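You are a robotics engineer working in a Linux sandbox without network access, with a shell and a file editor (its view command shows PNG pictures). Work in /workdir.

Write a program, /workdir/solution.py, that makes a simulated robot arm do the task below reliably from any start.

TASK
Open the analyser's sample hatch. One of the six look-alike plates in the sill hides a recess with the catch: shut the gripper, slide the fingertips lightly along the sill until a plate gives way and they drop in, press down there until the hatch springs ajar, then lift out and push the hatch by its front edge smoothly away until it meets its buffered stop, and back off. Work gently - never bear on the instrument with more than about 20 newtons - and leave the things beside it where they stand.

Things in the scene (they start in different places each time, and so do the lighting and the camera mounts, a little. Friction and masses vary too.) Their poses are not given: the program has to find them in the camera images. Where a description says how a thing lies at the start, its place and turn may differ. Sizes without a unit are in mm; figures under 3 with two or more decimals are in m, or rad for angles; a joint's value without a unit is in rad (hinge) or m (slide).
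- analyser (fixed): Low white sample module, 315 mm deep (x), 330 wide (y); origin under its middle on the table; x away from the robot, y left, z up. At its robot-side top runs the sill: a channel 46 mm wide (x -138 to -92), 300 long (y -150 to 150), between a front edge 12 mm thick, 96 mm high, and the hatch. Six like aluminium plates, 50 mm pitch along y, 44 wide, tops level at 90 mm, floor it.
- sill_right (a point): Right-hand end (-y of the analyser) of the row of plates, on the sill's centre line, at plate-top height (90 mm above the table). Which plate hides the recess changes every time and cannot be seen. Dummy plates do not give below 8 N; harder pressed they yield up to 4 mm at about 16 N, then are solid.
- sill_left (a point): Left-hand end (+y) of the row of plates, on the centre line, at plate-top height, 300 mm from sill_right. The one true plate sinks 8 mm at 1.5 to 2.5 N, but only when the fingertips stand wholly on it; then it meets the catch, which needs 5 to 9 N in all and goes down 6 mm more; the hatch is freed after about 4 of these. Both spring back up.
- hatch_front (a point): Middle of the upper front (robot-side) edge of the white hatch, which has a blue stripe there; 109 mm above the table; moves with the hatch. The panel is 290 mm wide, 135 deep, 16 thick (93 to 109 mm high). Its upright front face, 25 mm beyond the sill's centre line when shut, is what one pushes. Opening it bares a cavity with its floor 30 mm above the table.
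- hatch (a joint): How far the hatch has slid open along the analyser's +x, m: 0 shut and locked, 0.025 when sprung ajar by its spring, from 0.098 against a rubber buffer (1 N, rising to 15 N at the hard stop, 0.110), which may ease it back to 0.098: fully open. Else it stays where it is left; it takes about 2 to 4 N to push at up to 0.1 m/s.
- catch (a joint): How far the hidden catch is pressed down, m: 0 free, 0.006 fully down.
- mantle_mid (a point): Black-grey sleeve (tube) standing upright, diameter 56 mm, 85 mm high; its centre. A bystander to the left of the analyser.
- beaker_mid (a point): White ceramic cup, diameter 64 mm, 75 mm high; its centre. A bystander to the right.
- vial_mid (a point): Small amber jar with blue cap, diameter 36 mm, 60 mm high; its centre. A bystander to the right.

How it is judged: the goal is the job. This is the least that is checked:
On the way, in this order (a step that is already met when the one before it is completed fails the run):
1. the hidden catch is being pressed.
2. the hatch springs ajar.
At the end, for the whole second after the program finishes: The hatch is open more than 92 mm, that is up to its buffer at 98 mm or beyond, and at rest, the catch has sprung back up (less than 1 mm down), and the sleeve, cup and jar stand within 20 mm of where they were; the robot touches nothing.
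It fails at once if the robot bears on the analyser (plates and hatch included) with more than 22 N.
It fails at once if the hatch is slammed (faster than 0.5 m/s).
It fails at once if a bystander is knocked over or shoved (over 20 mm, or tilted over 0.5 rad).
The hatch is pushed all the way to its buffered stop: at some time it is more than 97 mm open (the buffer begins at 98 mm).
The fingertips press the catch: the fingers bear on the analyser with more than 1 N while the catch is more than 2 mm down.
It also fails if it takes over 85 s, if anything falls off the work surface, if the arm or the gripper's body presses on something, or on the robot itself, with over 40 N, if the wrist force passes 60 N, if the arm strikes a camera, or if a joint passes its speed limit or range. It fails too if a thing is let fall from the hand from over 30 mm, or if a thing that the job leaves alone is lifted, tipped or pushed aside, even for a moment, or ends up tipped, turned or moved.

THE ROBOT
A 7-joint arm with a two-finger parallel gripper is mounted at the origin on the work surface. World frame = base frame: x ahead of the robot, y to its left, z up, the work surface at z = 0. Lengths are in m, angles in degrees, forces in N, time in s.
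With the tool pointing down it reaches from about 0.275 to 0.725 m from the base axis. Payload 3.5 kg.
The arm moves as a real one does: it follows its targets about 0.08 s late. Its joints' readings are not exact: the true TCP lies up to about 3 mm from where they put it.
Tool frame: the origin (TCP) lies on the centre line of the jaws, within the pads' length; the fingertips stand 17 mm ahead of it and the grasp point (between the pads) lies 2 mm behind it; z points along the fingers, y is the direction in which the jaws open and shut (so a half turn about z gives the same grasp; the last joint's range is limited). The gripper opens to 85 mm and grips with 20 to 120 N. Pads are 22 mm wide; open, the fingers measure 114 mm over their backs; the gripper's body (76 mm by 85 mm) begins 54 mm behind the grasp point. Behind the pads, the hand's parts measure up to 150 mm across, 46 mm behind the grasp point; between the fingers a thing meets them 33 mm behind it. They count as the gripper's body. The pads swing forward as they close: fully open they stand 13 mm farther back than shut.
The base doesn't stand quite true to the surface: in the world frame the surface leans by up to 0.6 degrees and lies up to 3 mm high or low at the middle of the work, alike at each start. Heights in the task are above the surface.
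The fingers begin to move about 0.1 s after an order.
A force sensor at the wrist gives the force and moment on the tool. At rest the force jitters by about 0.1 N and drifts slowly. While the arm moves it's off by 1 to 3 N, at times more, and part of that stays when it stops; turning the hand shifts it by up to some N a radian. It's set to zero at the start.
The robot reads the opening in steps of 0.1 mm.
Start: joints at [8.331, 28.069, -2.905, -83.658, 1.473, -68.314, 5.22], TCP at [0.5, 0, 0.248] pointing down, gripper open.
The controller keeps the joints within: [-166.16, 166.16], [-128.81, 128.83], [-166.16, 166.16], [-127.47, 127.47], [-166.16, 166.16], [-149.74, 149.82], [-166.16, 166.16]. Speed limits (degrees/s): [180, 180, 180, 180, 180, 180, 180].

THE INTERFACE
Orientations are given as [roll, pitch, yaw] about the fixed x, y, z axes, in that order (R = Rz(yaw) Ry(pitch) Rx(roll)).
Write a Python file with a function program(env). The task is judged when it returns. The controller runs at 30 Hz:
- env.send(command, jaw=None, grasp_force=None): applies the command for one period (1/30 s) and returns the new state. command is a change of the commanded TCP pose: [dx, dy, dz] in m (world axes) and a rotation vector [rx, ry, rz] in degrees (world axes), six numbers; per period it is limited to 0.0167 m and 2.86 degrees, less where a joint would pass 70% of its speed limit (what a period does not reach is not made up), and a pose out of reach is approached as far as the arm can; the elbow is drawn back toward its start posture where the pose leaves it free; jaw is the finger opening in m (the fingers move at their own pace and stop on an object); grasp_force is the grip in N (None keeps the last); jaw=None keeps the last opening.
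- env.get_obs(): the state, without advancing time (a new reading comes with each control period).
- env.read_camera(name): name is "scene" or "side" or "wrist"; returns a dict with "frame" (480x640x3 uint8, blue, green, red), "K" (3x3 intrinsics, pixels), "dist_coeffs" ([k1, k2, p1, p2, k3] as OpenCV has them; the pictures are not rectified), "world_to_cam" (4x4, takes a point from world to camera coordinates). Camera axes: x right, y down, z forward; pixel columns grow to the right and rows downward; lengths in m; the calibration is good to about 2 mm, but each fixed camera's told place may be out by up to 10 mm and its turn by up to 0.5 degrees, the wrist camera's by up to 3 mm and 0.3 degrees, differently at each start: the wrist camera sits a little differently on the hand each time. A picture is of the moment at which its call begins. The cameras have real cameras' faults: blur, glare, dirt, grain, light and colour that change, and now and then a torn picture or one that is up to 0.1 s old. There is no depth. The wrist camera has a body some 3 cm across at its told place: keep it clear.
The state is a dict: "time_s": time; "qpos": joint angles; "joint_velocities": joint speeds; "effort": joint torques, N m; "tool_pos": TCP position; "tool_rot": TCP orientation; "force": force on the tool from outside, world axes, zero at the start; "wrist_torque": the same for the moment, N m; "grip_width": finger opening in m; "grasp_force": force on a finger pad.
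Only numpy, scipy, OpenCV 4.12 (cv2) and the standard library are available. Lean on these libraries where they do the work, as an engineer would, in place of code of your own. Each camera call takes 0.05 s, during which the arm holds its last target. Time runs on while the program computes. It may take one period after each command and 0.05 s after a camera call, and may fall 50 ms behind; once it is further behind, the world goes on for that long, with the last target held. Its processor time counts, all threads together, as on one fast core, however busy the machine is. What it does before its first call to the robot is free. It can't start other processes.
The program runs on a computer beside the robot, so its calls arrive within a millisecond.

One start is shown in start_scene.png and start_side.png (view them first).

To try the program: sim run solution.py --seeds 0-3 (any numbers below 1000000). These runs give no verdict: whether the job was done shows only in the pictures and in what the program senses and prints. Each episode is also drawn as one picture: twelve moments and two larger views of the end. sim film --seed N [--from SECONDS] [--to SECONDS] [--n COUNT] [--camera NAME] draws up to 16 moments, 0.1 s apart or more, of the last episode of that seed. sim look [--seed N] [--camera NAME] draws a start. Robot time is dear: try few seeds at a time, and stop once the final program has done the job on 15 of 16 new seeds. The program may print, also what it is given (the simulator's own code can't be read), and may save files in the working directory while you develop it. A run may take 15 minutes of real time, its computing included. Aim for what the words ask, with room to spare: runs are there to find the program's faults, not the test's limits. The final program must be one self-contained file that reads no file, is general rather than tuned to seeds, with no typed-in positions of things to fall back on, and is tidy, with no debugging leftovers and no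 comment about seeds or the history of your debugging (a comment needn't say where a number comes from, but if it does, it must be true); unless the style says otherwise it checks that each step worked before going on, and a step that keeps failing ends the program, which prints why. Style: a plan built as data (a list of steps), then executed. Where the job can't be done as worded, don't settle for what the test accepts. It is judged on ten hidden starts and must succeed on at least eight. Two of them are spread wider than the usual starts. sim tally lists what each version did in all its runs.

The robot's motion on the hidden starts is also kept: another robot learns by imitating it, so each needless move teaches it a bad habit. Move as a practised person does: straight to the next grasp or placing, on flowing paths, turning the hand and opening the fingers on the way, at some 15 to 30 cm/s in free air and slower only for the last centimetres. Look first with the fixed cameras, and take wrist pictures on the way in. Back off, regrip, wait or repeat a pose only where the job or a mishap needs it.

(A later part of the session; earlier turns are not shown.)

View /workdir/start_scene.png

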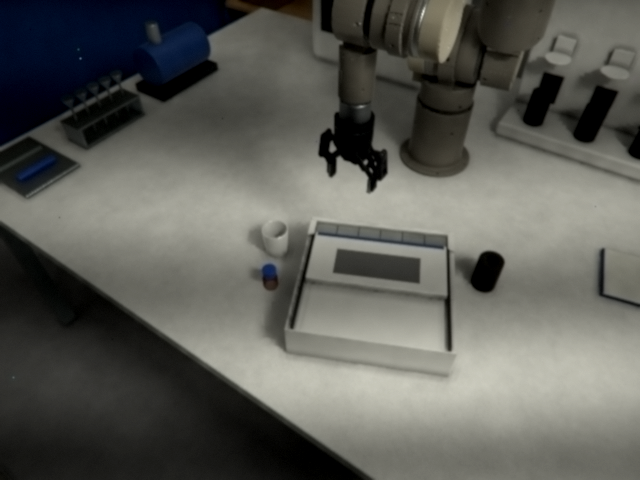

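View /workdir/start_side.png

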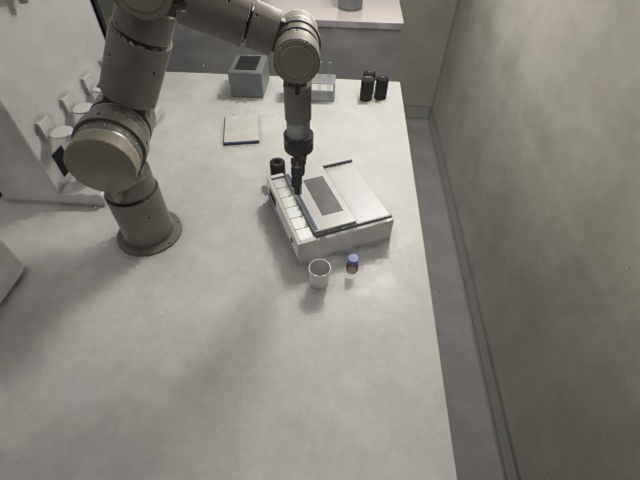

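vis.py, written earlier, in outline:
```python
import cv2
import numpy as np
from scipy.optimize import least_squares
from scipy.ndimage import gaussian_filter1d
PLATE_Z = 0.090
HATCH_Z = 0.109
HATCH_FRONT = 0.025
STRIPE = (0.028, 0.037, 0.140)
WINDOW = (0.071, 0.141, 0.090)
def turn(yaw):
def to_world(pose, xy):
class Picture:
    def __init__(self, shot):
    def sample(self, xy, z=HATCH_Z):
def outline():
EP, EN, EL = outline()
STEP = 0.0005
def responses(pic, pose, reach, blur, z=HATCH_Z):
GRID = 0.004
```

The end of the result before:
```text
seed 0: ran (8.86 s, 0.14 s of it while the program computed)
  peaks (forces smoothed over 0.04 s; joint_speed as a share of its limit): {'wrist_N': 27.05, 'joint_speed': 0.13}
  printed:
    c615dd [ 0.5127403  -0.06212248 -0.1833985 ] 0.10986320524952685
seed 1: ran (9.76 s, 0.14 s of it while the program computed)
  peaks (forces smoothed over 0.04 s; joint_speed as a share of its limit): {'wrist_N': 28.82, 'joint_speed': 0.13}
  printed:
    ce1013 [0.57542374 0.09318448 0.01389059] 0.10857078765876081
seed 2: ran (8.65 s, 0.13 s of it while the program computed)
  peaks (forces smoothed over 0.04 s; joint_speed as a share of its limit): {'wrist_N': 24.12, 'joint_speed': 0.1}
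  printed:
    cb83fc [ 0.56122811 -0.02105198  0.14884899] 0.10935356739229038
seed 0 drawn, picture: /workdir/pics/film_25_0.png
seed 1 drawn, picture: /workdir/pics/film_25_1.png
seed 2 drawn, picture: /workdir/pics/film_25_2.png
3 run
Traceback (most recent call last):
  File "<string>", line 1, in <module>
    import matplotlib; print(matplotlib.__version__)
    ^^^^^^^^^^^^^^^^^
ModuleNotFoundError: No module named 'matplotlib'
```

```bash
cd /workdir; cat > plot.py <<'E'
import cv2,numpy as np
def panel(t,series,title,W=1800,H=260,ylim=None,marks=()):
    im=np.full((H,W,3),255,np.uint8)
    a=np.concatenate([s for s in series]); lo,hi=ylim or (a.min(),a.max()); hi=hi+1e-9
    X=lambda v:50+(v-t[0])/(t[-1]-t[0])*(W-60); Y=lambda v:H-15-(v-lo)/(hi-lo)*(H-30)
    st=[s for s in (.1,.2,.5,1,2,5,10,20,50,100) if (hi-lo)/s<13][0]
    for v in np.arange(np.ceil(lo/st)*st,hi,st):
        cv2.line(im,(50,int(Y(v))),(W,int(Y(v))),(225,225,225)); cv2.putText(im,f'{v:g}',(2,int(Y(v))+4),0,0.4,(0,0,0))
    for v in np.arange(np.ceil(t[0]),t[-1]): cv2.line(im,(int(X(v)),0),(int(X(v)),H),(225,225,225)); cv2.putText(im,f'{v:g}',(int(X(v)),H-2),0,0.4,(0,0,0))
    for v in marks: cv2.line(im,(int(X(v)),0),(int(X(v)),H),(200,150,200))
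    for s,c in zip(series,[(0,0,220),(0,150,0),(220,0,0),(0,0,0)]):
        cv2.polylines(im,[np.c_[X(t),np.clip(Y(s),-5,H+5)].astype(np.int32)],False,c,1,cv2.LINE_AA)
    cv2.putText(im,title,(60,14),0,0.5,(0,0,0)); return im
E
cat > p1.py <<'E'
import pickle,sys
from plot import *
from vis import turn
out=[]
for n in sys.argv[1:]:
    d=pickle.load(open(f'data/e{n}.pkl','rb'));L=d['log'];t=L[:,0];mk=t[1:][np.diff(L[:,1])!=0]
    zt=d['z']-0.002
    F=L[:,8:10]@turn(d['p'][2])
    out+=[panel(t,[F[:,0],F[:,1],L[:,10]],n+' F',marks=mk,ylim=(-8,16)),panel(t,[(L[:,4]-zt)*1e3,(L[:,7]-zt)*1e3],'z cmd/meas',ylim=(-15,10),marks=mk)]
cv2.imwrite('data/p.png',np.vstack(out))
E
python3 p1.py c615dd ce1013 cb83fc
```

View /workdir/data/p.png

View /workdir/pics/film_25_0.png

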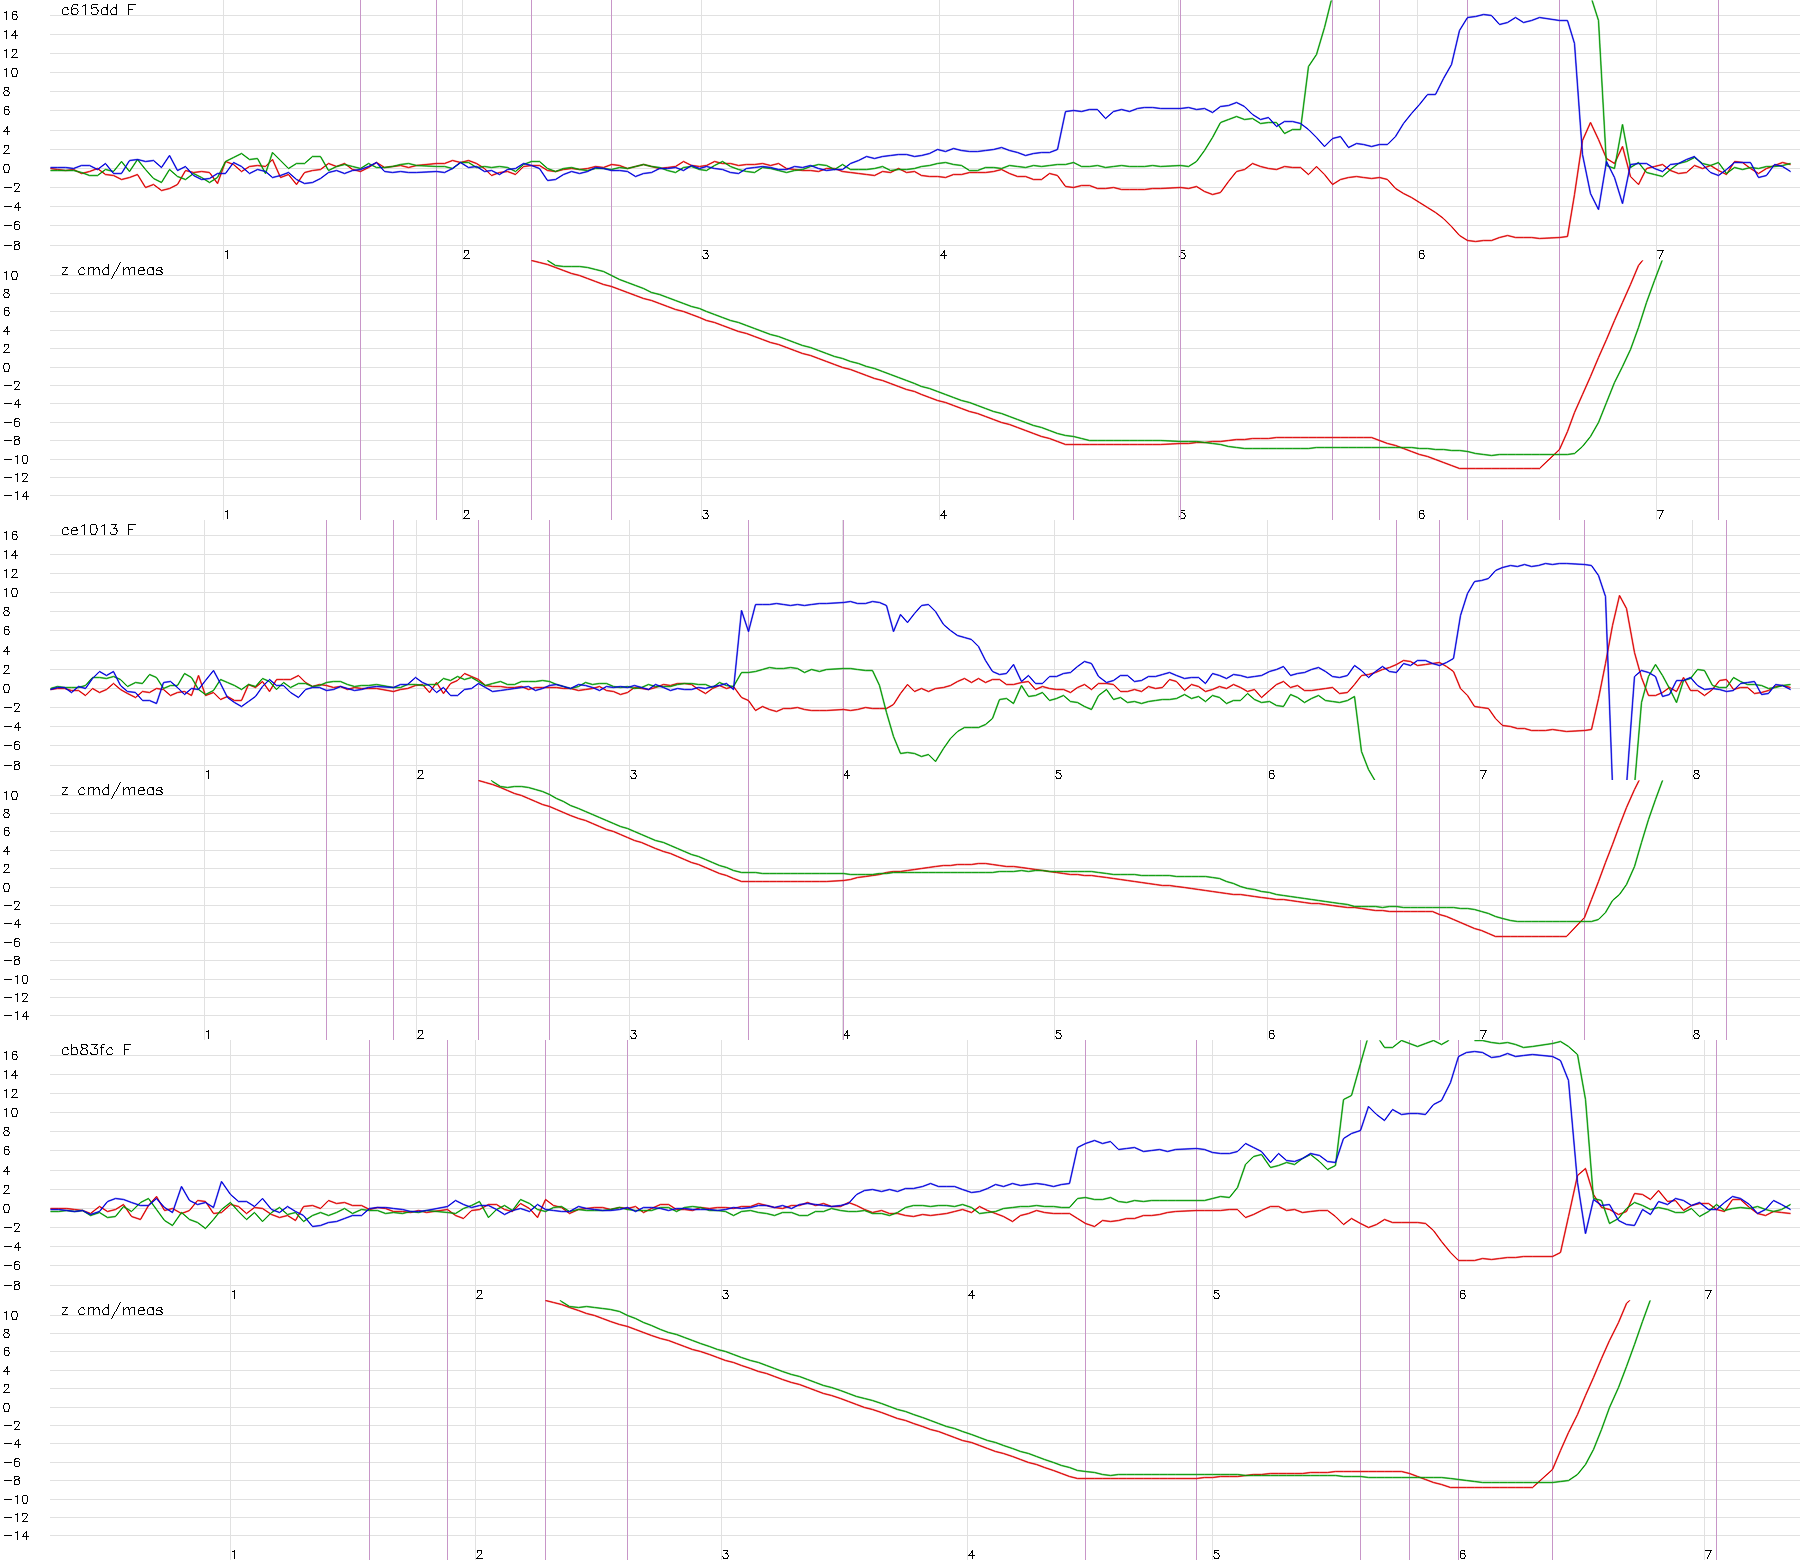

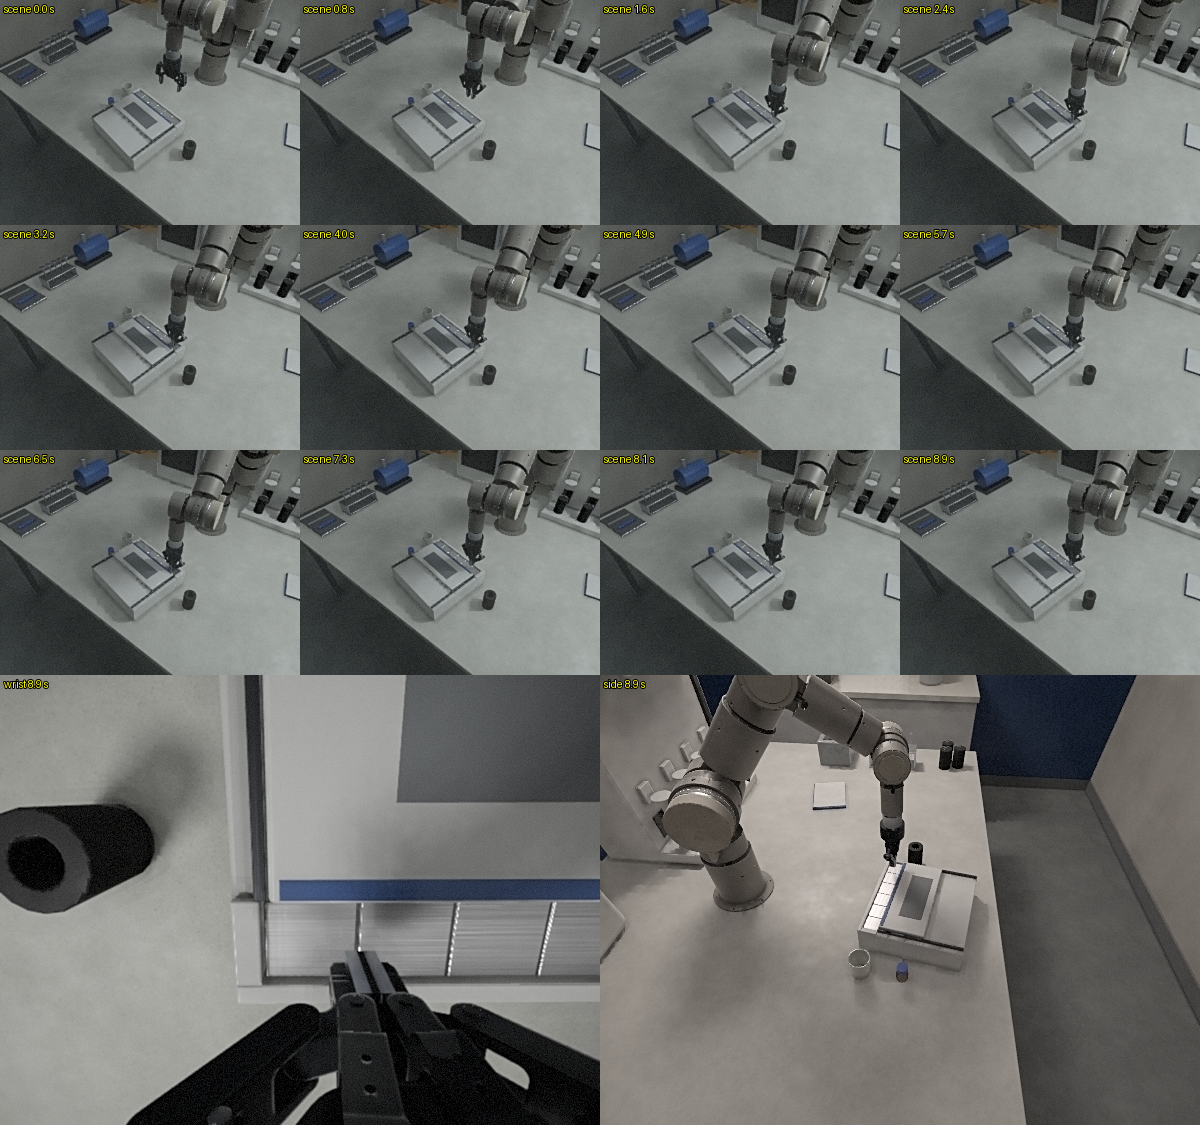

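```bash
cd /workdir; cat > p2.py <<'E'
import pickle,sys,numpy as np
from vis import turn
d=pickle.load(open(f'data/e{sys.argv[1]}.pkl','rb'));L=d['log'];p=d['p'];zt=d['z']-0.002
R=turn(p[2])
for l in L:
    if float(sys.argv[2])<l[0]<float(sys.argv[3]):
        c=(l[2:4]-p[:2])@R*1e3;m=(l[5:7]-p[:2])@R*1e3;F=l[8:10]@R
        print(f"{l[0]:.2f} {l[1]:.0f} c {c[0]:5.2f} {c[1]:7.2f} {(l[4]-zt)*1e3:6.2f} | m {m[0]:5.2f} {m[1]:7.2f} {(l[7]-zt)*1e3:6.2f} | F {F[0]:5.1f} {F[1]:5.1f} {l[10]:5.1f} | w {l[14]*1e3:.1f} | "+' '.join(f'{e:6.1f}' for e in l[15:22]))
E
python3 p2.py ce1013 1.2 7.3
```

```text
1.21 0 c -8.46 -121.24  42.31 | m -14.63 -120.15  47.79 | F   0.4   0.4  -1.4 | w 0.0 |   -2.7  -79.8   -4.8   25.7   -4.1    0.8   -0.2
1.24 0 c -6.46 -122.13  39.40 | m -12.12 -121.34  43.86 | F   0.0   0.2  -0.9 | w 0.0 |   -2.3  -83.4   -5.2   25.3   -4.1    0.9   -0.2
1.27 0 c -4.74 -122.89  36.90 | m -9.87 -122.41  40.42 | F   0.7   1.0   0.2 | w 0.0 |   -2.0  -85.7   -5.4   25.0   -4.0    0.9   -0.3
1.31 0 c -3.32 -123.52  34.84 | m -7.82 -123.35  37.56 | F  -0.3   0.7   0.9 | w 0.0 |   -1.9  -86.8   -5.5   24.8   -4.0    0.9   -0.2
1.34 0 c -2.19 -124.03  33.18 | m -5.97 -124.14  35.27 | F   1.0  -0.1   0.3 | w 0.0 |   -1.9  -86.7   -5.5   24.4   -3.9    1.0   -0.2
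1.38 0 c -1.32 -124.41  31.92 | m -4.38 -124.79  33.47 | F   0.9   0.7   0.3 | w 0.0 |   -2.1  -86.0   -5.4   24.1   -3.9    1.0   -0.3
1.41 0 c -0.70 -124.69  31.03 | m -3.07 -125.30  32.09 | F   0.9   0.1  -0.4 | w 0.0 |   -2.2  -85.3   -5.4   23.9   -3.9    1.0   -0.2
1.44 0 c -0.31 -124.86  30.45 | m -2.04 -125.67  31.10 | F   1.4   0.5  -0.9 | w 0.0 |   -2.4  -84.4   -5.3   23.8   -3.8    1.1   -0.3
1.48 0 c -0.10 -124.96  30.14 | m -1.27 -125.92  30.47 | F   0.6   0.5  -0.1 | w 0.0 |   -2.7  -83.0   -5.3   24.0   -3.9    1.1   -0.2
1.51 0 c -0.01 -124.99  30.02 | m -0.75 -126.07  30.14 | F   0.2   0.2   0.1 | w 0.0 |   -3.1  -81.2   -5.1   24.3   -3.9    1.1   -0.2
1.54 0 c -0.00 -125.00  30.00 | m -0.42 -126.12  30.08 | F   0.4   0.3   0.1 | w 0.0 |   -3.5  -78.7   -4.9   24.7   -3.9    1.2   -0.3
1.57 1 c -0.00 -125.00  30.00 | m -0.23 -126.11  30.19 | F   0.2   0.6  -0.2 | w 0.0 |   -4.1  -79.5   -4.7   25.1   -4.0    1.3   -0.2
1.61 1 c -0.00 -125.00  30.00 | m -0.10 -126.10  30.34 | F   0.1   0.8  -0.1 | w 0.0 |   -4.8  -81.5   -4.3   24.8   -4.0    1.4   -0.2
1.64 1 c -0.00 -125.00  30.00 | m -0.03 -126.04  30.33 | F   0.2   0.7   0.2 | w 0.0 |   -5.2  -82.7   -4.0   24.4   -4.0    1.4   -0.1
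1.68 1 c -0.00 -125.00  30.00 | m -0.10 -125.98  30.19 | F  -0.1   0.4  -0.1 | w 0.0 |   -5.8  -83.7   -4.1   24.0   -4.0    1.4   -0.1
1.71 1 c -0.00 -125.00  30.00 | m -0.11 -125.93  30.11 | F   0.1   0.2  -0.3 | w 0.0 |   -5.5  -84.6   -4.3   23.6   -4.1    1.4   -0.0
1.74 1 c -0.00 -125.00  30.00 | m -0.01 -125.86  30.16 | F  -0.1   0.3  -0.1 | w 0.0 |   -5.2  -85.5   -4.4   23.3   -4.1    1.5    0.0
1.77 1 c -0.00 -125.00  30.00 | m  0.09 -125.88  30.24 | F  -0.0   0.3   0.1 | w 0.0 |   -5.4  -86.2   -4.3   22.9   -4.0    1.4    0.1
1.81 1 c -0.00 -125.00  30.00 | m  0.13 -125.93  30.22 | F  -0.0   0.4   0.1 | w 0.0 |   -5.3  -86.9   -4.2   22.4   -4.0    1.4    0.1
1.89 2 c -0.00 -125.00  28.50 | m  0.10 -126.05  30.09 | F  -0.3   0.1   0.1 | w 0.0 |   -4.5  -82.4   -4.5   20.2   -4.0    2.0    0.3
1.93 2 c -0.00 -125.00  27.00 | m  0.38 -126.08  30.14 | F  -0.1   0.1   0.4 | w 0.0 |   -4.7  -68.3   -4.4   16.0   -4.1    2.7    0.2
1.96 2 c -0.00 -125.00  25.50 | m  1.15 -126.10  30.12 | F  -0.1   0.4   0.4 | w 0.0 |   -4.8  -61.5   -4.4   13.1   -4.0    2.4    0.2
1.99 2 c -0.00 -125.00  24.00 | m  2.00 -126.13  29.73 | F   0.3   0.4   1.2 | w 0.0 |   -5.1  -59.6   -4.6   12.1   -3.9    1.6    0.2
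2.02 2 c -0.00 -125.00  22.50 | m  2.27 -126.11  28.55 | F   0.4   0.3   0.7 | w 0.0 |   -5.2  -60.2   -4.7   12.5   -3.8    1.2    0.3
2.06 2 c -0.00 -125.00  21.00 | m  1.95 -126.05  26.68 | F  -0.4   0.4   0.3 | w 0.0 |   -5.2  -63.9   -4.8   13.9   -3.8    1.2    0.2
2.09 2 c -0.00 -125.00  19.50 | m  1.31 -126.02  24.54 | F   0.6   0.4  -0.5 | w 0.0 |   -5.2  -68.7   -4.9   15.6   -3.9    1.4    0.2
2.12 2 c -0.00 -125.00  18.00 | m  0.73 -126.03  22.46 | F  -0.5   1.1   0.1 | w 0.0 |   -5.1  -71.9   -5.2   16.8   -4.0    1.6    0.3
2.16 2 c -0.00 -125.00  16.50 | m  0.35 -126.03  20.52 | F   0.5   0.9  -0.7 | w 0.0 |   -5.1  -73.0   -5.4   17.0   -4.0    1.7    0.2
2.19 2 c -0.00 -125.00  15.00 | m  0.15 -126.00  18.72 | F   0.8   1.2  -0.8 | w 0.0 |   -5.1  -73.1   -5.7   16.6   -4.1    1.5    0.3
2.23 2 c -0.00 -125.00  13.50 | m  0.08 -125.95  17.04 | F   1.5   0.9  -0.1 | w 0.0 |   -5.1  -72.9   -5.9   16.2   -4.2    1.4    0.2
2.26 2 c -0.00 -125.00  12.00 | m  0.09 -125.92  15.47 | F   1.2   1.2  -0.0 | w 0.0 |   -5.0  -72.6   -6.2   15.8   -4.2    1.4    0.3
2.29 3 c -0.00 -125.00  11.70 | m  0.12 -125.90  13.97 | F   0.9   0.8   0.6 | w 0.0 |   -5.1  -75.7   -6.5   16.3   -4.4    0.9    0.3
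2.33 3 c -0.00 -125.00  11.40 | m  0.00 -125.88  12.56 | F   0.3   0.3   0.1 | w 0.0 |   -5.4  -79.7   -6.3   17.1   -4.6    0.4    0.2
2.36 3 c -0.00 -125.00  11.10 | m -0.31 -125.85  11.47 | F   0.2   0.5  -0.4 | w 0.0 |   -5.7  -80.8   -6.3   17.4   -4.4    0.7    0.3
2.39 3 c -0.00 -125.00  10.80 | m -0.51 -125.94  10.93 | F   0.2   0.7  -0.3 | w 0.0 |   -6.0  -79.7   -6.1   17.5   -4.1    1.3    0.2
2.42 3 c -0.00 -125.00  10.50 | m -0.41 -126.04  10.87 | F   0.1   0.4  -0.1 | w 0.0 |   -6.2  -76.3   -6.0   16.7   -3.8    1.5    0.3
2.46 3 c -0.00 -125.00  10.20 | m -0.15 -126.11  10.94 | F   0.1   0.4  -0.0 | w 0.0 |   -5.3  -72.7   -5.7   15.7   -3.8    1.5    0.3
2.49 3 c -0.00 -125.00   9.90 | m  0.11 -126.16  10.94 | F   0.2   0.7   0.0 | w 0.0 |   -5.3  -70.6   -5.5   15.0   -4.0    1.3    0.2
2.52 3 c -0.00 -125.00   9.60 | m  0.25 -126.25  10.83 | F  -0.1   0.7   0.2 | w 0.0 |   -5.0  -70.2   -5.1   14.9   -4.0    1.3    0.3
2.56 3 c -0.00 -125.00   9.30 | m  0.27 -126.35  10.64 | F   0.0   0.7  -0.3 | w 0.0 |   -4.8  -70.5   -4.8   15.0   -3.9    1.4    0.2
2.59 3 c -0.00 -125.00   9.00 | m  0.23 -126.43  10.36 | F   0.1   0.8  -0.0 | w 0.0 |   -4.7  -70.7   -4.3   15.3   -3.9    1.4    0.2
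2.62 4 c -0.00 -125.00   8.70 | m  0.14 -126.47  10.01 | F   0.1   0.7   0.3 | w 0.0 |   -4.8  -71.3   -4.0   15.4   -4.0    1.4    0.3
2.66 4 c -0.00 -125.00   8.40 | m  0.04 -126.49   9.63 | F   0.1   0.4   0.5 | w 0.0 |   -4.9  -71.8   -3.5   15.6   -4.0    1.4    0.3
2.69 4 c -0.00 -125.00   8.10 | m -0.03 -126.52   9.26 | F   0.0   0.1   0.2 | w 0.0 |   -5.0  -72.2   -3.5   15.6   -3.9    1.4    0.3
2.73 4 c -0.00 -125.00   7.80 | m -0.07 -126.52   8.89 | F   0.0  -0.0   0.0 | w 0.0 |   -4.8  -72.3   -4.2   15.7   -3.9    1.4    0.3
2.76 4 c -0.00 -125.00   7.50 | m -0.06 -126.44   8.54 | F  -0.2   0.2   0.4 | w 0.0 |   -4.7  -72.3   -4.5   15.5   -4.0    1.4    0.2
2.79 4 c -0.00 -125.00   7.20 | m -0.07 -126.33   8.18 | F  -0.1   0.6   0.3 | w 0.0 |   -4.8  -72.4   -4.6   15.5   -4.0    1.4    0.2
2.83 4 c -0.00 -125.00   6.90 | m -0.07 -126.24   7.84 | F   0.0   0.4   0.1 | w 0.0 |   -5.1  -72.4   -4.6   15.5   -4.0    1.4    0.2
2.86 4 c -0.00 -125.00   6.60 | m -0.06 -126.20   7.53 | F   0.2   0.5  -0.3 | w 0.0 |   -5.2  -72.4   -4.7   15.5   -4.0    1.4    0.3
2.89 4 c -0.00 -125.00   6.30 | m -0.07 -126.19   7.22 | F  -0.2   0.5   0.2 | w 0.0 |   -5.1  -72.4   -4.6   15.4   -4.0    1.4    0.3
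2.92 4 c -0.00 -125.00   6.00 | m -0.07 -126.21   6.92 | F  -0.4   0.2   0.1 | w 0.0 |   -5.0  -72.3   -4.4   15.4   -4.0    1.4    0.3
2.96 4 c -0.00 -125.00   5.70 | m -0.08 -126.23   6.62 | F  -0.6   0.1   0.2 | w 0.0 |   -4.8  -72.3   -4.4   15.4   -4.0    1.4    0.3
2.99 4 c -0.00 -125.00   5.40 | m -0.09 -126.25   6.31 | F  -0.4   0.2   0.1 | w 0.0 |   -4.9  -72.3   -4.4   15.4   -4.0    1.4    0.3
3.02 4 c -0.00 -125.00   5.10 | m -0.09 -126.24   6.01 | F   0.1   0.0   0.3 | w 0.0 |   -4.9  -72.3   -4.4   15.4   -4.0    1.5    0.3
3.06 4 c -0.00 -125.00   4.80 | m -0.09 -126.23   5.71 | F   0.0   0.1   0.1 | w 0.0 |   -4.9  -72.3   -4.4   15.3   -4.0    1.4    0.3
3.09 4 c -0.00 -125.00   4.50 | m -0.10 -126.22   5.40 | F  -0.2   0.4  -0.2 | w 0.0 |   -4.9  -72.4   -4.4   15.3   -4.0    1.4    0.2
3.12 4 c -0.00 -125.00   4.20 | m -0.10 -126.21   5.09 | F   0.1   0.2   0.4 | w 0.0 |   -4.9  -72.4   -4.4   15.5   -3.9    1.3    0.3
3.16 4 c -0.00 -125.00   3.90 | m -0.10 -126.20   4.79 | F   0.4   0.2   0.1 | w 0.0 |   -5.0  -72.3   -4.5   15.3   -4.0    1.4    0.2
3.19 4 c -0.00 -125.00   3.60 | m -0.10 -126.20   4.49 | F   0.3   0.2  -0.2 | w 0.0 |   -5.0  -72.5   -4.5   15.4   -4.0    1.6    0.2
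3.23 4 c -0.00 -125.00   3.30 | m -0.10 -126.21   4.19 | F   0.5   0.4  -0.1 | w 0.0 |   -4.9  -72.4   -4.5   15.3   -3.9    1.5    0.3
3.26 4 c -0.00 -125.00   3.00 | m -0.10 -126.20   3.88 | F   0.5   0.5  -0.1 | w 0.0 |   -5.0  -72.5   -4.4   15.4   -3.9    1.4    0.3
3.29 4 c -0.00 -125.00   2.70 | m -0.10 -126.20   3.58 | F   0.4   0.5  -0.1 | w 0.0 |   -5.0  -72.4   -4.5   15.4   -3.9    1.4    0.2
3.33 4 c -0.00 -125.00   2.40 | m -0.10 -126.20   3.28 | F  -0.1   0.4   0.0 | w 0.0 |   -5.0  -72.4   -4.5   15.4   -4.0    1.4    0.2
3.36 4 c -0.00 -125.00   2.10 | m -0.10 -126.20   2.98 | F  -0.5   0.4   0.0 | w 0.0 |   -4.9  -72.4   -4.4   15.3   -4.0    1.4    0.3
3.39 4 c -0.00 -125.00   1.80 | m -0.11 -126.20   2.68 | F  -0.0   0.1   0.2 | w 0.0 |   -4.9  -72.5   -4.5   15.3   -4.0    1.5    0.2
3.42 4 c -0.00 -125.00   1.50 | m -0.11 -126.19   2.37 | F   0.3   0.6   0.3 | w 0.0 |   -5.0  -72.5   -4.5   15.3   -3.9    1.4    0.2
3.46 4 c -0.00 -125.00   1.20 | m -0.11 -126.19   2.08 | F  -0.1   0.3   0.5 | w 0.0 |   -5.0  -72.5   -4.5   15.3   -3.9    1.4    0.2
3.49 4 c -0.00 -125.00   0.90 | m -0.11 -126.20   1.78 | F   0.2   0.2  -0.1 | w 0.0 |   -5.0  -72.5   -4.5   15.3   -3.9    1.4    0.3
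3.52 4 c -0.00 -125.00   0.60 | m -0.10 -126.21   1.56 | F  -1.0   1.6   8.1 | w 0.0 |   -5.0  -72.4   -4.5   15.1   -3.9    1.5    0.2
3.56 5 c -0.00 -125.00   0.60 | m -0.10 -126.22   1.57 | F  -1.3   1.6   5.9 | w 0.0 |   -5.3  -71.1   -4.2   14.6   -3.9    2.0    0.3
3.59 5 c -0.00 -125.00   0.60 | m -0.08 -126.20   1.54 | F  -2.3   1.8   8.8 | w 0.0 |   -5.5  -69.9   -3.9   14.6   -3.9    2.2    0.3
3.62 5 c -0.00 -125.00   0.60 | m -0.09 -126.21   1.48 | F  -1.8   2.0   8.7 | w 0.0 |   -5.7  -69.4   -3.7   14.4   -3.9    2.2    0.2
3.66 5 c -0.00 -125.00   0.60 | m -0.08 -126.21   1.49 | F  -2.2   2.2   8.8 | w 0.0 |   -5.9  -69.9   -3.5   14.3   -4.0    2.3    0.2
3.69 5 c -0.00 -125.00   0.60 | m -0.08 -126.21   1.51 | F  -2.4   2.0   8.8 | w 0.0 |   -6.0  -70.2   -3.3   14.2   -4.2    2.3    0.2
3.73 5 c -0.00 -125.00   0.60 | m -0.09 -126.21   1.50 | F  -2.1   2.1   8.8 | w 0.0 |   -6.2  -70.5   -3.0   14.2   -4.1    2.4    0.2
3.76 5 c -0.00 -125.00   0.60 | m -0.09 -126.22   1.48 | F  -2.1   2.2   8.6 | w 0.0 |   -6.4  -70.6   -2.8   14.2   -4.2    2.5    0.2
3.79 5 c -0.00 -125.00   0.60 | m -0.09 -126.21   1.47 | F  -2.0   2.0   8.7 | w 0.0 |   -6.4  -70.9   -3.7   14.2   -4.3    2.4    0.2
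3.83 5 c -0.00 -125.00   0.60 | m -0.08 -126.20   1.48 | F  -2.2   1.6   8.6 | w 0.0 |   -6.6  -70.9   -3.9   14.2   -4.1    2.5    0.2
3.86 5 c -0.00 -125.00   0.60 | m -0.08 -126.21   1.47 | F  -2.3   1.9   8.7 | w 0.0 |   -5.7  -71.1   -3.8   14.2   -3.8    2.4    0.3
3.89 5 c -0.00 -125.00   0.60 | m -0.08 -126.20   1.45 | F  -2.3   1.7   8.9 | w 0.0 |   -5.7  -71.3   -3.9   14.2   -3.8    2.4    0.3
3.92 5 c -0.00 -125.00   0.60 | m -0.09 -126.20   1.42 | F  -2.3   1.9   8.9 | w 0.0 |   -5.7  -71.4   -4.0   14.2   -3.8    2.5    0.2
4.01 6 c  0.00 -124.83   0.73 | m -0.08 -126.21   1.42 | F  -2.3   2.0   8.9 | w 0.0 |   -5.2  -72.1   -4.0   14.2   -3.9    2.4    0.2
4.04 6 c  0.00 -124.50   0.86 | m -0.08 -126.21   1.41 | F  -2.3   2.1   9.0 | w 0.0 |   -3.3  -73.8   -3.8   14.3   -4.1    2.3    0.2
4.08 6 c -0.00 -124.00   1.00 | m -0.08 -126.21   1.41 | F  -2.3   2.0   8.9 | w 0.0 |    0.3  -75.8   -3.9   14.2   -4.1    2.0    0.2
4.11 6 c -0.00 -123.33   1.13 | m -0.08 -126.20   1.41 | F  -2.0   1.9   8.9 | w 0.0 |    5.4  -77.9   -3.8   14.0   -4.0    1.7    0.2
4.14 6 c -0.00 -122.50   1.26 | m -0.09 -126.21   1.41 | F  -2.1   1.8   9.0 | w 0.0 |    6.7  -79.9   -3.8   13.8   -4.1    1.5    0.3
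4.17 6 c -0.00 -121.50   1.40 | m -0.08 -126.17   1.43 | F  -2.1   0.3   8.9 | w 0.0 |    7.9  -82.0   -3.8   13.4   -4.0    1.3    0.2
4.21 6 c -0.00 -120.50   1.53 | m -0.08 -126.11   1.50 | F  -2.1  -2.5   8.7 | w 0.0 |    8.5  -84.1   -3.9   13.0   -2.9    1.1    0.3
4.24 6 c -0.00 -119.50   1.66 | m -0.08 -125.98   1.56 | F  -1.7  -5.0   6.0 | w 0.0 |    9.1  -86.3   -4.0   13.8   -1.9    0.9    0.3
4.28 6 c  0.00 -118.50   1.70 | m -0.05 -125.74   1.55 | F  -0.6  -6.8   7.7 | w -0.0 |   10.0  -87.9   -4.1   14.2   -1.1    0.7    0.2
4.31 6 c  0.00 -117.50   1.80 | m  0.02 -125.07   1.56 | F   0.4  -6.7   6.9 | w -0.0 |   11.1  -89.1   -4.2   13.9   -1.1    0.7    0.2
4.34 6 c  0.00 -116.50   1.87 | m  0.07 -124.04   1.55 | F  -0.3  -6.9   7.8 | w -0.0 |   10.4  -90.6   -4.3   13.6   -1.1    0.6    0.2
4.38 6 c  0.00 -115.50   1.97 | m  0.12 -122.93   1.55 | F  -0.0  -7.1   8.6 | w -0.0 |    8.9  -92.2   -4.3   13.3   -1.0    0.5    0.3
4.41 6 c  0.00 -114.50   2.09 | m  0.16 -121.90   1.55 | F  -0.4  -6.9   8.7 | w -0.0 |    8.5  -93.2   -4.4   13.3   -1.0    0.4    0.2
4.44 6 c  0.00 -113.50   2.22 | m  0.18 -120.98   1.55 | F  -0.0  -7.7   8.0 | w -0.0 |    8.9  -92.2   -4.5   13.3   -1.0    0.3    0.3
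4.47 6 c  0.00 -112.50   2.33 | m  0.18 -119.89   1.56 | F   0.1  -6.2   6.6 | w -0.0 |    9.5  -92.0   -4.5   13.3   -0.9   -0.0    0.3
4.51 6 c  0.00 -111.50   2.39 | m  0.19 -118.65   1.57 | F   0.3  -5.2   6.0 | w -0.0 |    8.8  -92.0   -4.5   13.7   -0.9   -0.1    0.3
4.54 6 c  0.00 -110.50   2.43 | m  0.18 -117.34   1.58 | F   0.7  -4.5   5.5 | w -0.0 |    7.7  -92.0   -4.6   13.9   -0.9   -0.3    0.3
4.58 6 c  0.00 -109.50   2.47 | m  0.17 -116.11   1.59 | F   1.0  -4.1   5.3 | w -0.0 |    6.7  -92.1   -4.7   14.0   -1.0   -0.2    0.2
4.61 6 c  0.00 -108.50   2.49 | m  0.15 -115.02   1.58 | F   0.6  -4.1   5.1 | w -0.0 |    7.0  -93.2   -4.6   14.1   -0.6   -0.3    0.2
4.64 6 c  0.00 -107.50   2.51 | m  0.11 -113.97   1.59 | F   1.0  -4.1   4.3 | w -0.0 |    7.7  -94.2   -4.4   13.9    0.0   -0.5    0.3
4.67 6 c  0.00 -106.50   2.50 | m  0.05 -112.81   1.60 | F   0.6  -3.7   2.9 | w -0.0 |    8.0  -94.5   -4.2   14.2    0.5   -0.7    0.3
4.71 6 c  0.00 -105.50   2.45 | m -0.02 -111.41   1.62 | F   0.9  -3.1   1.8 | w -0.0 |    7.5  -94.3   -4.1   14.5    1.1   -0.8    0.3
4.74 6 c  0.00 -104.50   2.37 | m -0.08 -109.86   1.63 | F   1.0  -1.1   1.5 | w -0.0 |    6.0  -94.2   -4.1   14.9    1.3   -0.9    0.3
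4.78 6 c  0.00 -103.50   2.28 | m -0.15 -108.25   1.64 | F   0.4  -1.1   1.6 | w -0.0 |    4.7  -94.3   -4.1   15.1    0.8   -0.8    0.3
4.81 6 c  0.00 -102.50   2.19 | m -0.22 -106.87   1.69 | F   0.4  -1.6   2.5 | w -0.0 |    4.1  -94.2   -4.2   15.1    0.6   -0.7    0.3
4.84 6 c  0.00 -101.50   2.13 | m -0.26 -105.54   1.75 | F   0.6   0.3   0.7 | w -0.0 |    4.8  -94.0   -4.3   15.1    0.5   -0.5    0.3
4.88 6 c  0.00 -100.50   2.02 | m -0.33 -104.33   1.72 | F   0.7  -0.9   1.3 | w -0.0 |    4.9  -94.1   -4.4   15.1    0.4   -0.3    0.2
4.91 6 c  0.00  -99.50   1.92 | m -0.37 -103.15   1.74 | F  -0.1  -0.8   0.5 | w -0.0 |    4.7  -94.5   -4.5   15.1    0.6   -0.0    0.1
4.94 6 c  0.00  -98.50   1.80 | m -0.40 -101.99   1.75 | F   0.2  -0.4   0.5 | w -0.0 |    4.8  -94.4   -4.6   15.1    0.5    0.4    0.3
4.97 6 c  0.00  -97.50   1.68 | m -0.45 -100.91   1.72 | F   0.0  -1.2   1.3 | w -0.0 |    4.7  -94.3   -4.8   15.1    0.5    0.7    0.3
5.01 6 c  0.00  -96.50   1.59 | m -0.49  -99.93   1.72 | F  -0.1  -1.0   1.3 | w -0.0 |    4.8  -94.4   -5.0   15.1    0.6    1.2    0.3
5.04 6 c  0.00  -95.50   1.49 | m -0.53  -98.99   1.72 | F  -0.1  -0.8   1.5 | w -0.0 |    5.3  -94.3   -5.1   15.0    0.8    1.7    0.3
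5.08 6 c  0.00  -94.50   1.40 | m -0.53  -98.08   1.70 | F  -0.4  -1.3   1.7 | w -0.0 |    5.6  -94.1   -5.1   14.9    0.8    1.7    0.2
5.11 6 c  0.00  -93.50   1.32 | m -0.45  -97.16   1.68 | F   0.0  -1.5   2.3 | w -0.0 |    5.8  -93.7   -5.3   14.9    1.0    1.6    0.2
5.14 6 c  0.00  -92.50   1.25 | m -0.34  -96.20   1.67 | F   0.4  -1.9   2.8 | w -0.0 |    6.2  -93.3   -5.2   14.9    1.2    1.5    0.2
5.17 6 c  0.00  -91.50   1.20 | m -0.25  -95.22   1.64 | F  -0.1  -2.2   2.6 | w -0.0 |    6.1  -93.1   -5.3   14.9    1.3    1.5    0.2
5.21 6 c  0.00  -90.50   1.14 | m -0.21  -94.04   1.55 | F   0.5  -0.8   1.3 | w -0.0 |    6.2  -92.8   -5.3   14.9    1.0    1.4    0.2
5.24 6 c  0.00  -89.50   1.05 | m -0.22  -92.83   1.42 | F   0.5  -0.1   0.6 | w -0.0 |    5.5  -92.2   -5.3   14.9    0.6    1.4    0.3
5.28 6 c  0.00  -88.50   0.93 | m -0.24  -91.69   1.36 | F   0.4  -1.2   0.8 | w -0.0 |    5.0  -91.4   -5.4   15.1    0.6    1.5    0.3
5.31 6 c  0.00  -87.50   0.82 | m -0.19  -90.69   1.38 | F  -0.3  -0.9   1.4 | w -0.0 |    5.1  -90.1   -5.5   15.0    0.6    1.5    0.2
5.34 6 c  0.00  -86.50   0.72 | m -0.13  -89.72   1.37 | F  -0.4  -1.5   1.4 | w -0.0 |    5.3  -88.8   -5.6   15.1    0.6    1.4    0.3
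5.38 6 c  0.00  -85.50   0.63 | m -0.09  -88.73   1.33 | F  -0.1  -1.3   0.7 | w -0.0 |    5.6  -87.6   -5.7   15.0    0.7    1.5    0.3
5.41 6 c  0.00  -84.50   0.52 | m -0.06  -87.73   1.28 | F  -0.3  -1.5   0.9 | w -0.0 |    5.6  -86.3   -5.7   15.0    0.5    1.4    0.3
5.44 6 c  0.00  -83.50   0.41 | m -0.02  -86.70   1.25 | F   0.2  -1.3   1.2 | w -0.0 |    5.5  -84.5   -5.7   15.1    0.6    1.4    0.3
5.47 6 c  0.00  -82.50   0.31 | m  0.03  -85.69   1.24 | F  -0.0  -1.3   1.3 | w -0.0 |    5.5  -82.8   -5.8   15.0    0.6    1.4    0.2
5.51 6 c  0.00  -81.50   0.21 | m  0.08  -84.70   1.23 | F   0.1  -1.2   1.4 | w -0.0 |    5.5  -80.9   -5.9   15.0    0.5    1.5    0.2
5.54 6 c  0.00  -80.50   0.12 | m  0.12  -83.70   1.21 | F   0.9  -1.2   1.7 | w -0.0 |    5.5  -79.0   -5.9   15.0    0.5    1.5    0.3
5.58 6 c  0.00  -79.50   0.03 | m  0.15  -82.71   1.17 | F   0.8  -1.1   1.3 | w -0.0 |    5.5  -77.0   -6.0   15.1    0.4    1.4    0.3
5.61 6 c  0.00  -78.50  -0.06 | m  0.18  -81.71   1.16 | F  -0.2  -0.7   1.0 | w -0.0 |    5.6  -74.9   -5.9   15.1    0.3    1.5    0.3
5.64 6 c  0.00  -77.50  -0.17 | m  0.22  -80.71   1.16 | F   0.3  -1.1   1.1 | w -0.0 |    5.5  -72.4   -5.9   15.1    0.3    1.4    0.2
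5.67 6 c  0.00  -76.50  -0.27 | m  0.26  -79.71   1.15 | F   0.2  -0.9   1.2 | w -0.0 |    5.6  -69.8   -5.9   14.9    0.3    1.4    0.2
5.71 6 c  0.00  -75.50  -0.37 | m  0.29  -78.71   1.13 | F  -0.3  -1.4   0.5 | w -0.0 |    5.5  -69.4   -5.8   15.0    0.2    1.5    0.2
5.74 6 c  0.00  -74.50  -0.49 | m  0.33  -77.73   1.06 | F  -0.1  -0.8   1.6 | w -0.0 |    5.5  -69.7   -5.8   14.9    0.2    1.5    0.2
5.78 6 c  0.00  -73.50  -0.58 | m  0.32  -76.72   0.87 | F   0.2  -1.0   1.4 | w -0.0 |    5.4  -70.2   -5.8   14.8    0.1    1.4    0.3
5.81 6 c  0.00  -72.50  -0.67 | m  0.26  -75.73   0.60 | F  -0.0  -1.6   1.1 | w -0.0 |    5.5  -71.1   -5.7   14.8    0.0    1.4    0.3
5.84 6 c  0.00  -71.50  -0.77 | m  0.18  -74.75   0.33 | F   0.4  -1.2   1.5 | w -0.0 |    5.6  -71.9   -5.6   14.9    0.0    1.4    0.2
5.88 6 c  0.00  -70.50  -0.86 | m  0.10  -73.79   0.09 | F   0.0  -1.3   1.4 | w -0.0 |    5.6  -72.3   -5.5   14.9   -0.1    1.5    0.3
5.91 6 c  0.00  -69.50  -0.96 | m  0.03  -72.81  -0.12 | F  -0.4  -0.5   1.1 | w -0.0 |    5.6  -72.3   -5.3   14.9   -0.3    1.4    0.2
5.94 6 c  0.00  -68.50  -1.06 | m -0.03  -71.83  -0.32 | F  -0.2  -1.2   1.3 | w -0.0 |    5.7  -72.2   -5.3   15.1   -0.3    1.5    0.2
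5.97 6 c  0.00  -67.50  -1.16 | m -0.07  -70.84  -0.48 | F  -1.0  -1.5   1.3 | w -0.0 |    5.6  -72.1   -5.1   15.0   -0.5    1.5    0.3
6.01 6 c  0.00  -66.50  -1.25 | m -0.11  -69.86  -0.63 | F  -0.3  -1.4   1.8 | w -0.0 |    5.6  -72.0   -4.9   15.2   -0.5    1.4    0.3
6.04 6 c  0.00  -65.50  -1.33 | m -0.13  -68.86  -0.77 | F   0.4  -1.8   2.0 | w -0.0 |    5.6  -72.0   -4.6   15.3   -0.6    1.4    0.3
6.08 6 c  0.00  -64.50  -1.41 | m -0.17  -67.88  -0.90 | F   0.7  -1.9   2.3 | w -0.0 |    5.7  -71.9   -4.5   15.5   -0.7    1.4    0.3
6.11 6 c  0.00  -63.50  -1.48 | m -0.21  -66.90  -1.02 | F   0.1  -0.6   1.3 | w -0.0 |    5.7  -72.0   -4.1   15.7   -0.9    1.4    0.2
6.14 6 c  0.00  -62.50  -1.57 | m -0.25  -65.91  -1.13 | F   0.3  -0.9   1.5 | w -0.0 |    5.7  -71.9   -3.9   16.1   -1.0    1.4    0.2
6.17 6 c  0.00  -61.50  -1.66 | m -0.30  -64.93  -1.23 | F  -0.2  -1.5   1.7 | w -0.0 |    5.6  -71.7   -3.6   16.3   -1.2    1.5    0.3
6.21 6 c  0.00  -60.50  -1.74 | m -0.34  -63.95  -1.34 | F  -0.3  -1.0   1.9 | w -0.0 |    5.7  -71.7   -3.2   16.7   -1.5    1.4    0.3
6.24 6 c  0.00  -59.50  -1.82 | m -0.39  -62.97  -1.45 | F  -0.1  -0.8   2.1 | w -0.0 |    5.6  -71.6   -2.9   17.1   -1.6    1.4    0.2
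6.28 6 c  0.00  -58.50  -1.89 | m -0.44  -61.99  -1.57 | F  -0.1  -1.3   1.8 | w -0.0 |    5.6  -71.7   -2.5   17.5   -1.8    1.4    0.2
6.31 6 c  0.00  -57.50  -1.97 | m -0.50  -61.02  -1.68 | F   0.1  -1.4   1.2 | w -0.0 |    5.7  -71.9   -2.4   18.1   -2.0    1.4    0.3
6.34 6 c  0.00  -56.50  -2.07 | m -0.56  -59.99  -1.79 | F  -0.6  -1.5   1.1 | w -0.0 |    5.8  -71.7   -3.1   18.7   -2.2    1.4    0.2
6.38 6 c  0.00  -55.50  -2.18 | m -0.60  -58.91  -1.92 | F  -0.4  -1.2   1.4 | w -0.0 |    5.9  -71.5   -3.5   19.3   -2.5    1.4    0.3
6.41 6 c  0.00  -54.50  -2.27 | m -0.66  -57.79  -2.07 | F   0.3  -0.9   2.4 | w -0.0 |    5.7  -71.5   -3.6   19.9   -2.6    1.4    0.3
6.44 6 c  0.00  -53.50  -2.33 | m -0.70  -57.17  -2.15 | F   1.3  -6.6   1.9 | w -0.0 |    5.4  -72.0   -3.2   20.6   -2.5    1.4    0.2
6.47 6 c  0.00  -52.50  -2.41 | m -0.71  -57.11  -2.13 | F   1.5  -8.5   1.1 | w -0.0 |    7.5  -72.1   -2.6   21.3   -1.1    1.5    0.2
6.51 6 c  0.00  -51.50  -2.51 | m -0.72  -57.07  -2.15 | F   1.6  -9.7   1.8 | w -0.0 |   11.7  -71.5   -2.4   21.6   -0.9    1.6    0.2
6.54 6 c  0.00  -50.50  -2.59 | m -0.74  -56.91  -2.18 | F   2.0 -13.2   2.3 | w -0.0 |   13.1  -71.8   -2.3   22.1   -0.2    1.7    0.2
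6.58 6 c  0.00  -49.50  -2.66 | m -0.76  -56.81  -2.16 | F   2.2 -16.0   1.8 | w -0.0 |   13.7  -71.7   -2.1   22.5    1.1    1.7    0.2
6.61 7 c  0.00  -49.50  -2.66 | m -0.77  -56.74  -2.17 | F   2.5 -18.2   1.7 | w -0.0 |   13.6  -72.0   -1.9   22.8    1.8    1.7    0.3
6.64 7 c  0.00  -49.50  -2.66 | m -0.79  -56.64  -2.20 | F   2.9 -20.7   2.6 | w -0.0 |   13.7  -72.7   -1.7   22.9    2.4    1.8    0.2
6.67 7 c  0.00  -49.50  -2.66 | m -0.78  -56.62  -2.19 | F   2.8 -21.3   2.3 | w -0.0 |   14.4  -72.5   -1.6   22.9    2.8    1.7    0.3
6.71 7 c  0.00  -49.50  -2.66 | m -0.78  -56.64  -2.20 | F   2.3 -20.4   2.9 | w -0.0 |   15.3  -72.0   -1.5   22.8    2.6    1.8    0.2
6.74 7 c  0.00  -49.50  -2.66 | m -0.78  -56.65  -2.21 | F   2.5 -19.7   2.9 | w -0.0 |   14.6  -72.2   -1.3   22.8    2.5    1.9    0.2
6.78 7 c  0.00  -49.50  -2.66 | m -0.79  -56.64  -2.20 | F   2.5 -20.3   2.6 | w -0.0 |   14.3  -72.3   -1.3   22.7    2.5    1.8    0.2
6.81 8 c  0.00  -49.50  -2.96 | m -0.78  -56.63  -2.19 | F   2.7 -20.4   2.3 | w -0.0 |   14.1  -71.1   -1.2   22.5    2.5    2.0    0.2
6.84 8 c  0.00  -49.50  -3.26 | m -0.78  -56.64  -2.21 | F   2.3 -19.8   2.7 | w -0.0 |   14.0  -68.7   -1.1   21.9    2.5    2.3    0.2
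6.88 8 c  0.00  -49.50  -3.56 | m -0.77  -56.65  -2.25 | F   1.7 -19.8   3.1 | w -0.0 |   14.0  -69.1   -1.2   21.1    2.4    2.3    0.2
6.91 8 c  0.00  -49.50  -3.86 | m -0.75  -56.63  -2.34 | F   0.0 -19.9   7.6 | w -0.0 |   14.0  -69.3   -1.2   20.5    2.3    2.6    0.3
6.94 8 c  0.00  -49.50  -4.16 | m -0.73  -56.64  -2.37 | F  -0.8 -19.3   9.9 | w -0.0 |   14.0  -68.4   -1.1   19.8    2.3    3.2    0.3
6.97 8 c  0.00  -49.50  -4.46 | m -0.71  -56.64  -2.44 | F  -1.9 -19.1  11.1 | w -0.0 |   14.0  -67.0   -1.1   19.0    2.2    3.5    0.3
7.01 8 c  0.00  -49.50  -4.76 | m -0.71  -56.63  -2.65 | F  -2.0 -19.6  11.2 | w -0.0 |   13.9  -66.4   -1.1   18.4    2.2    3.6    0.3
7.04 8 c  0.00  -49.50  -5.06 | m -0.69  -56.63  -2.92 | F  -2.1 -19.5  11.4 | w -0.0 |   13.9  -67.1   -1.1   17.8    2.3    3.7    0.3
7.08 8 c  0.00  -49.50  -5.36 | m -0.69  -56.63  -3.15 | F  -3.1 -19.5  12.3 | w -0.0 |   13.9  -67.5   -1.1   17.0    2.2    3.8    0.3
7.11 9 c  0.00  -49.50  -5.36 | m -0.67  -56.63  -3.38 | F  -3.9 -19.3  12.6 | w -0.0 |   13.9  -68.5   -1.1   16.5    2.1    4.0    0.3
7.14 9 c  0.00  -49.50  -5.36 | m -0.67  -56.63  -3.59 | F  -4.0 -19.7  12.8 | w -0.0 |   13.9  -69.3   -1.0   16.5    2.1    4.0    0.2
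7.17 9 c  0.00  -49.50  -5.36 | m -0.67  -56.62  -3.73 | F  -4.2 -19.5  12.7 | w -0.0 |   13.7  -69.5   -0.9   16.2    2.1    4.1    0.3
7.21 9 c  0.00  -49.50  -5.36 | m -0.66  -56.63  -3.76 | F  -4.2 -19.7  12.9 | w -0.0 |   13.7  -68.9   -0.9   16.4    2.0    4.1    0.3
7.24 9 c  0.00  -49.50  -5.36 | m -0.66  -56.62  -3.73 | F  -4.4 -19.9  12.8 | w -0.0 |   13.6  -68.6   -0.8   16.3    2.0    4.2    0.3
7.28 9 c  0.00  -49.50  -5.36 | m -0.65  -56.63  -3.70 | F  -4.4 -19.9  12.9 | w -0.0 |   13.6  -68.7   -0.7   16.3    2.0    4.2    0.3
```

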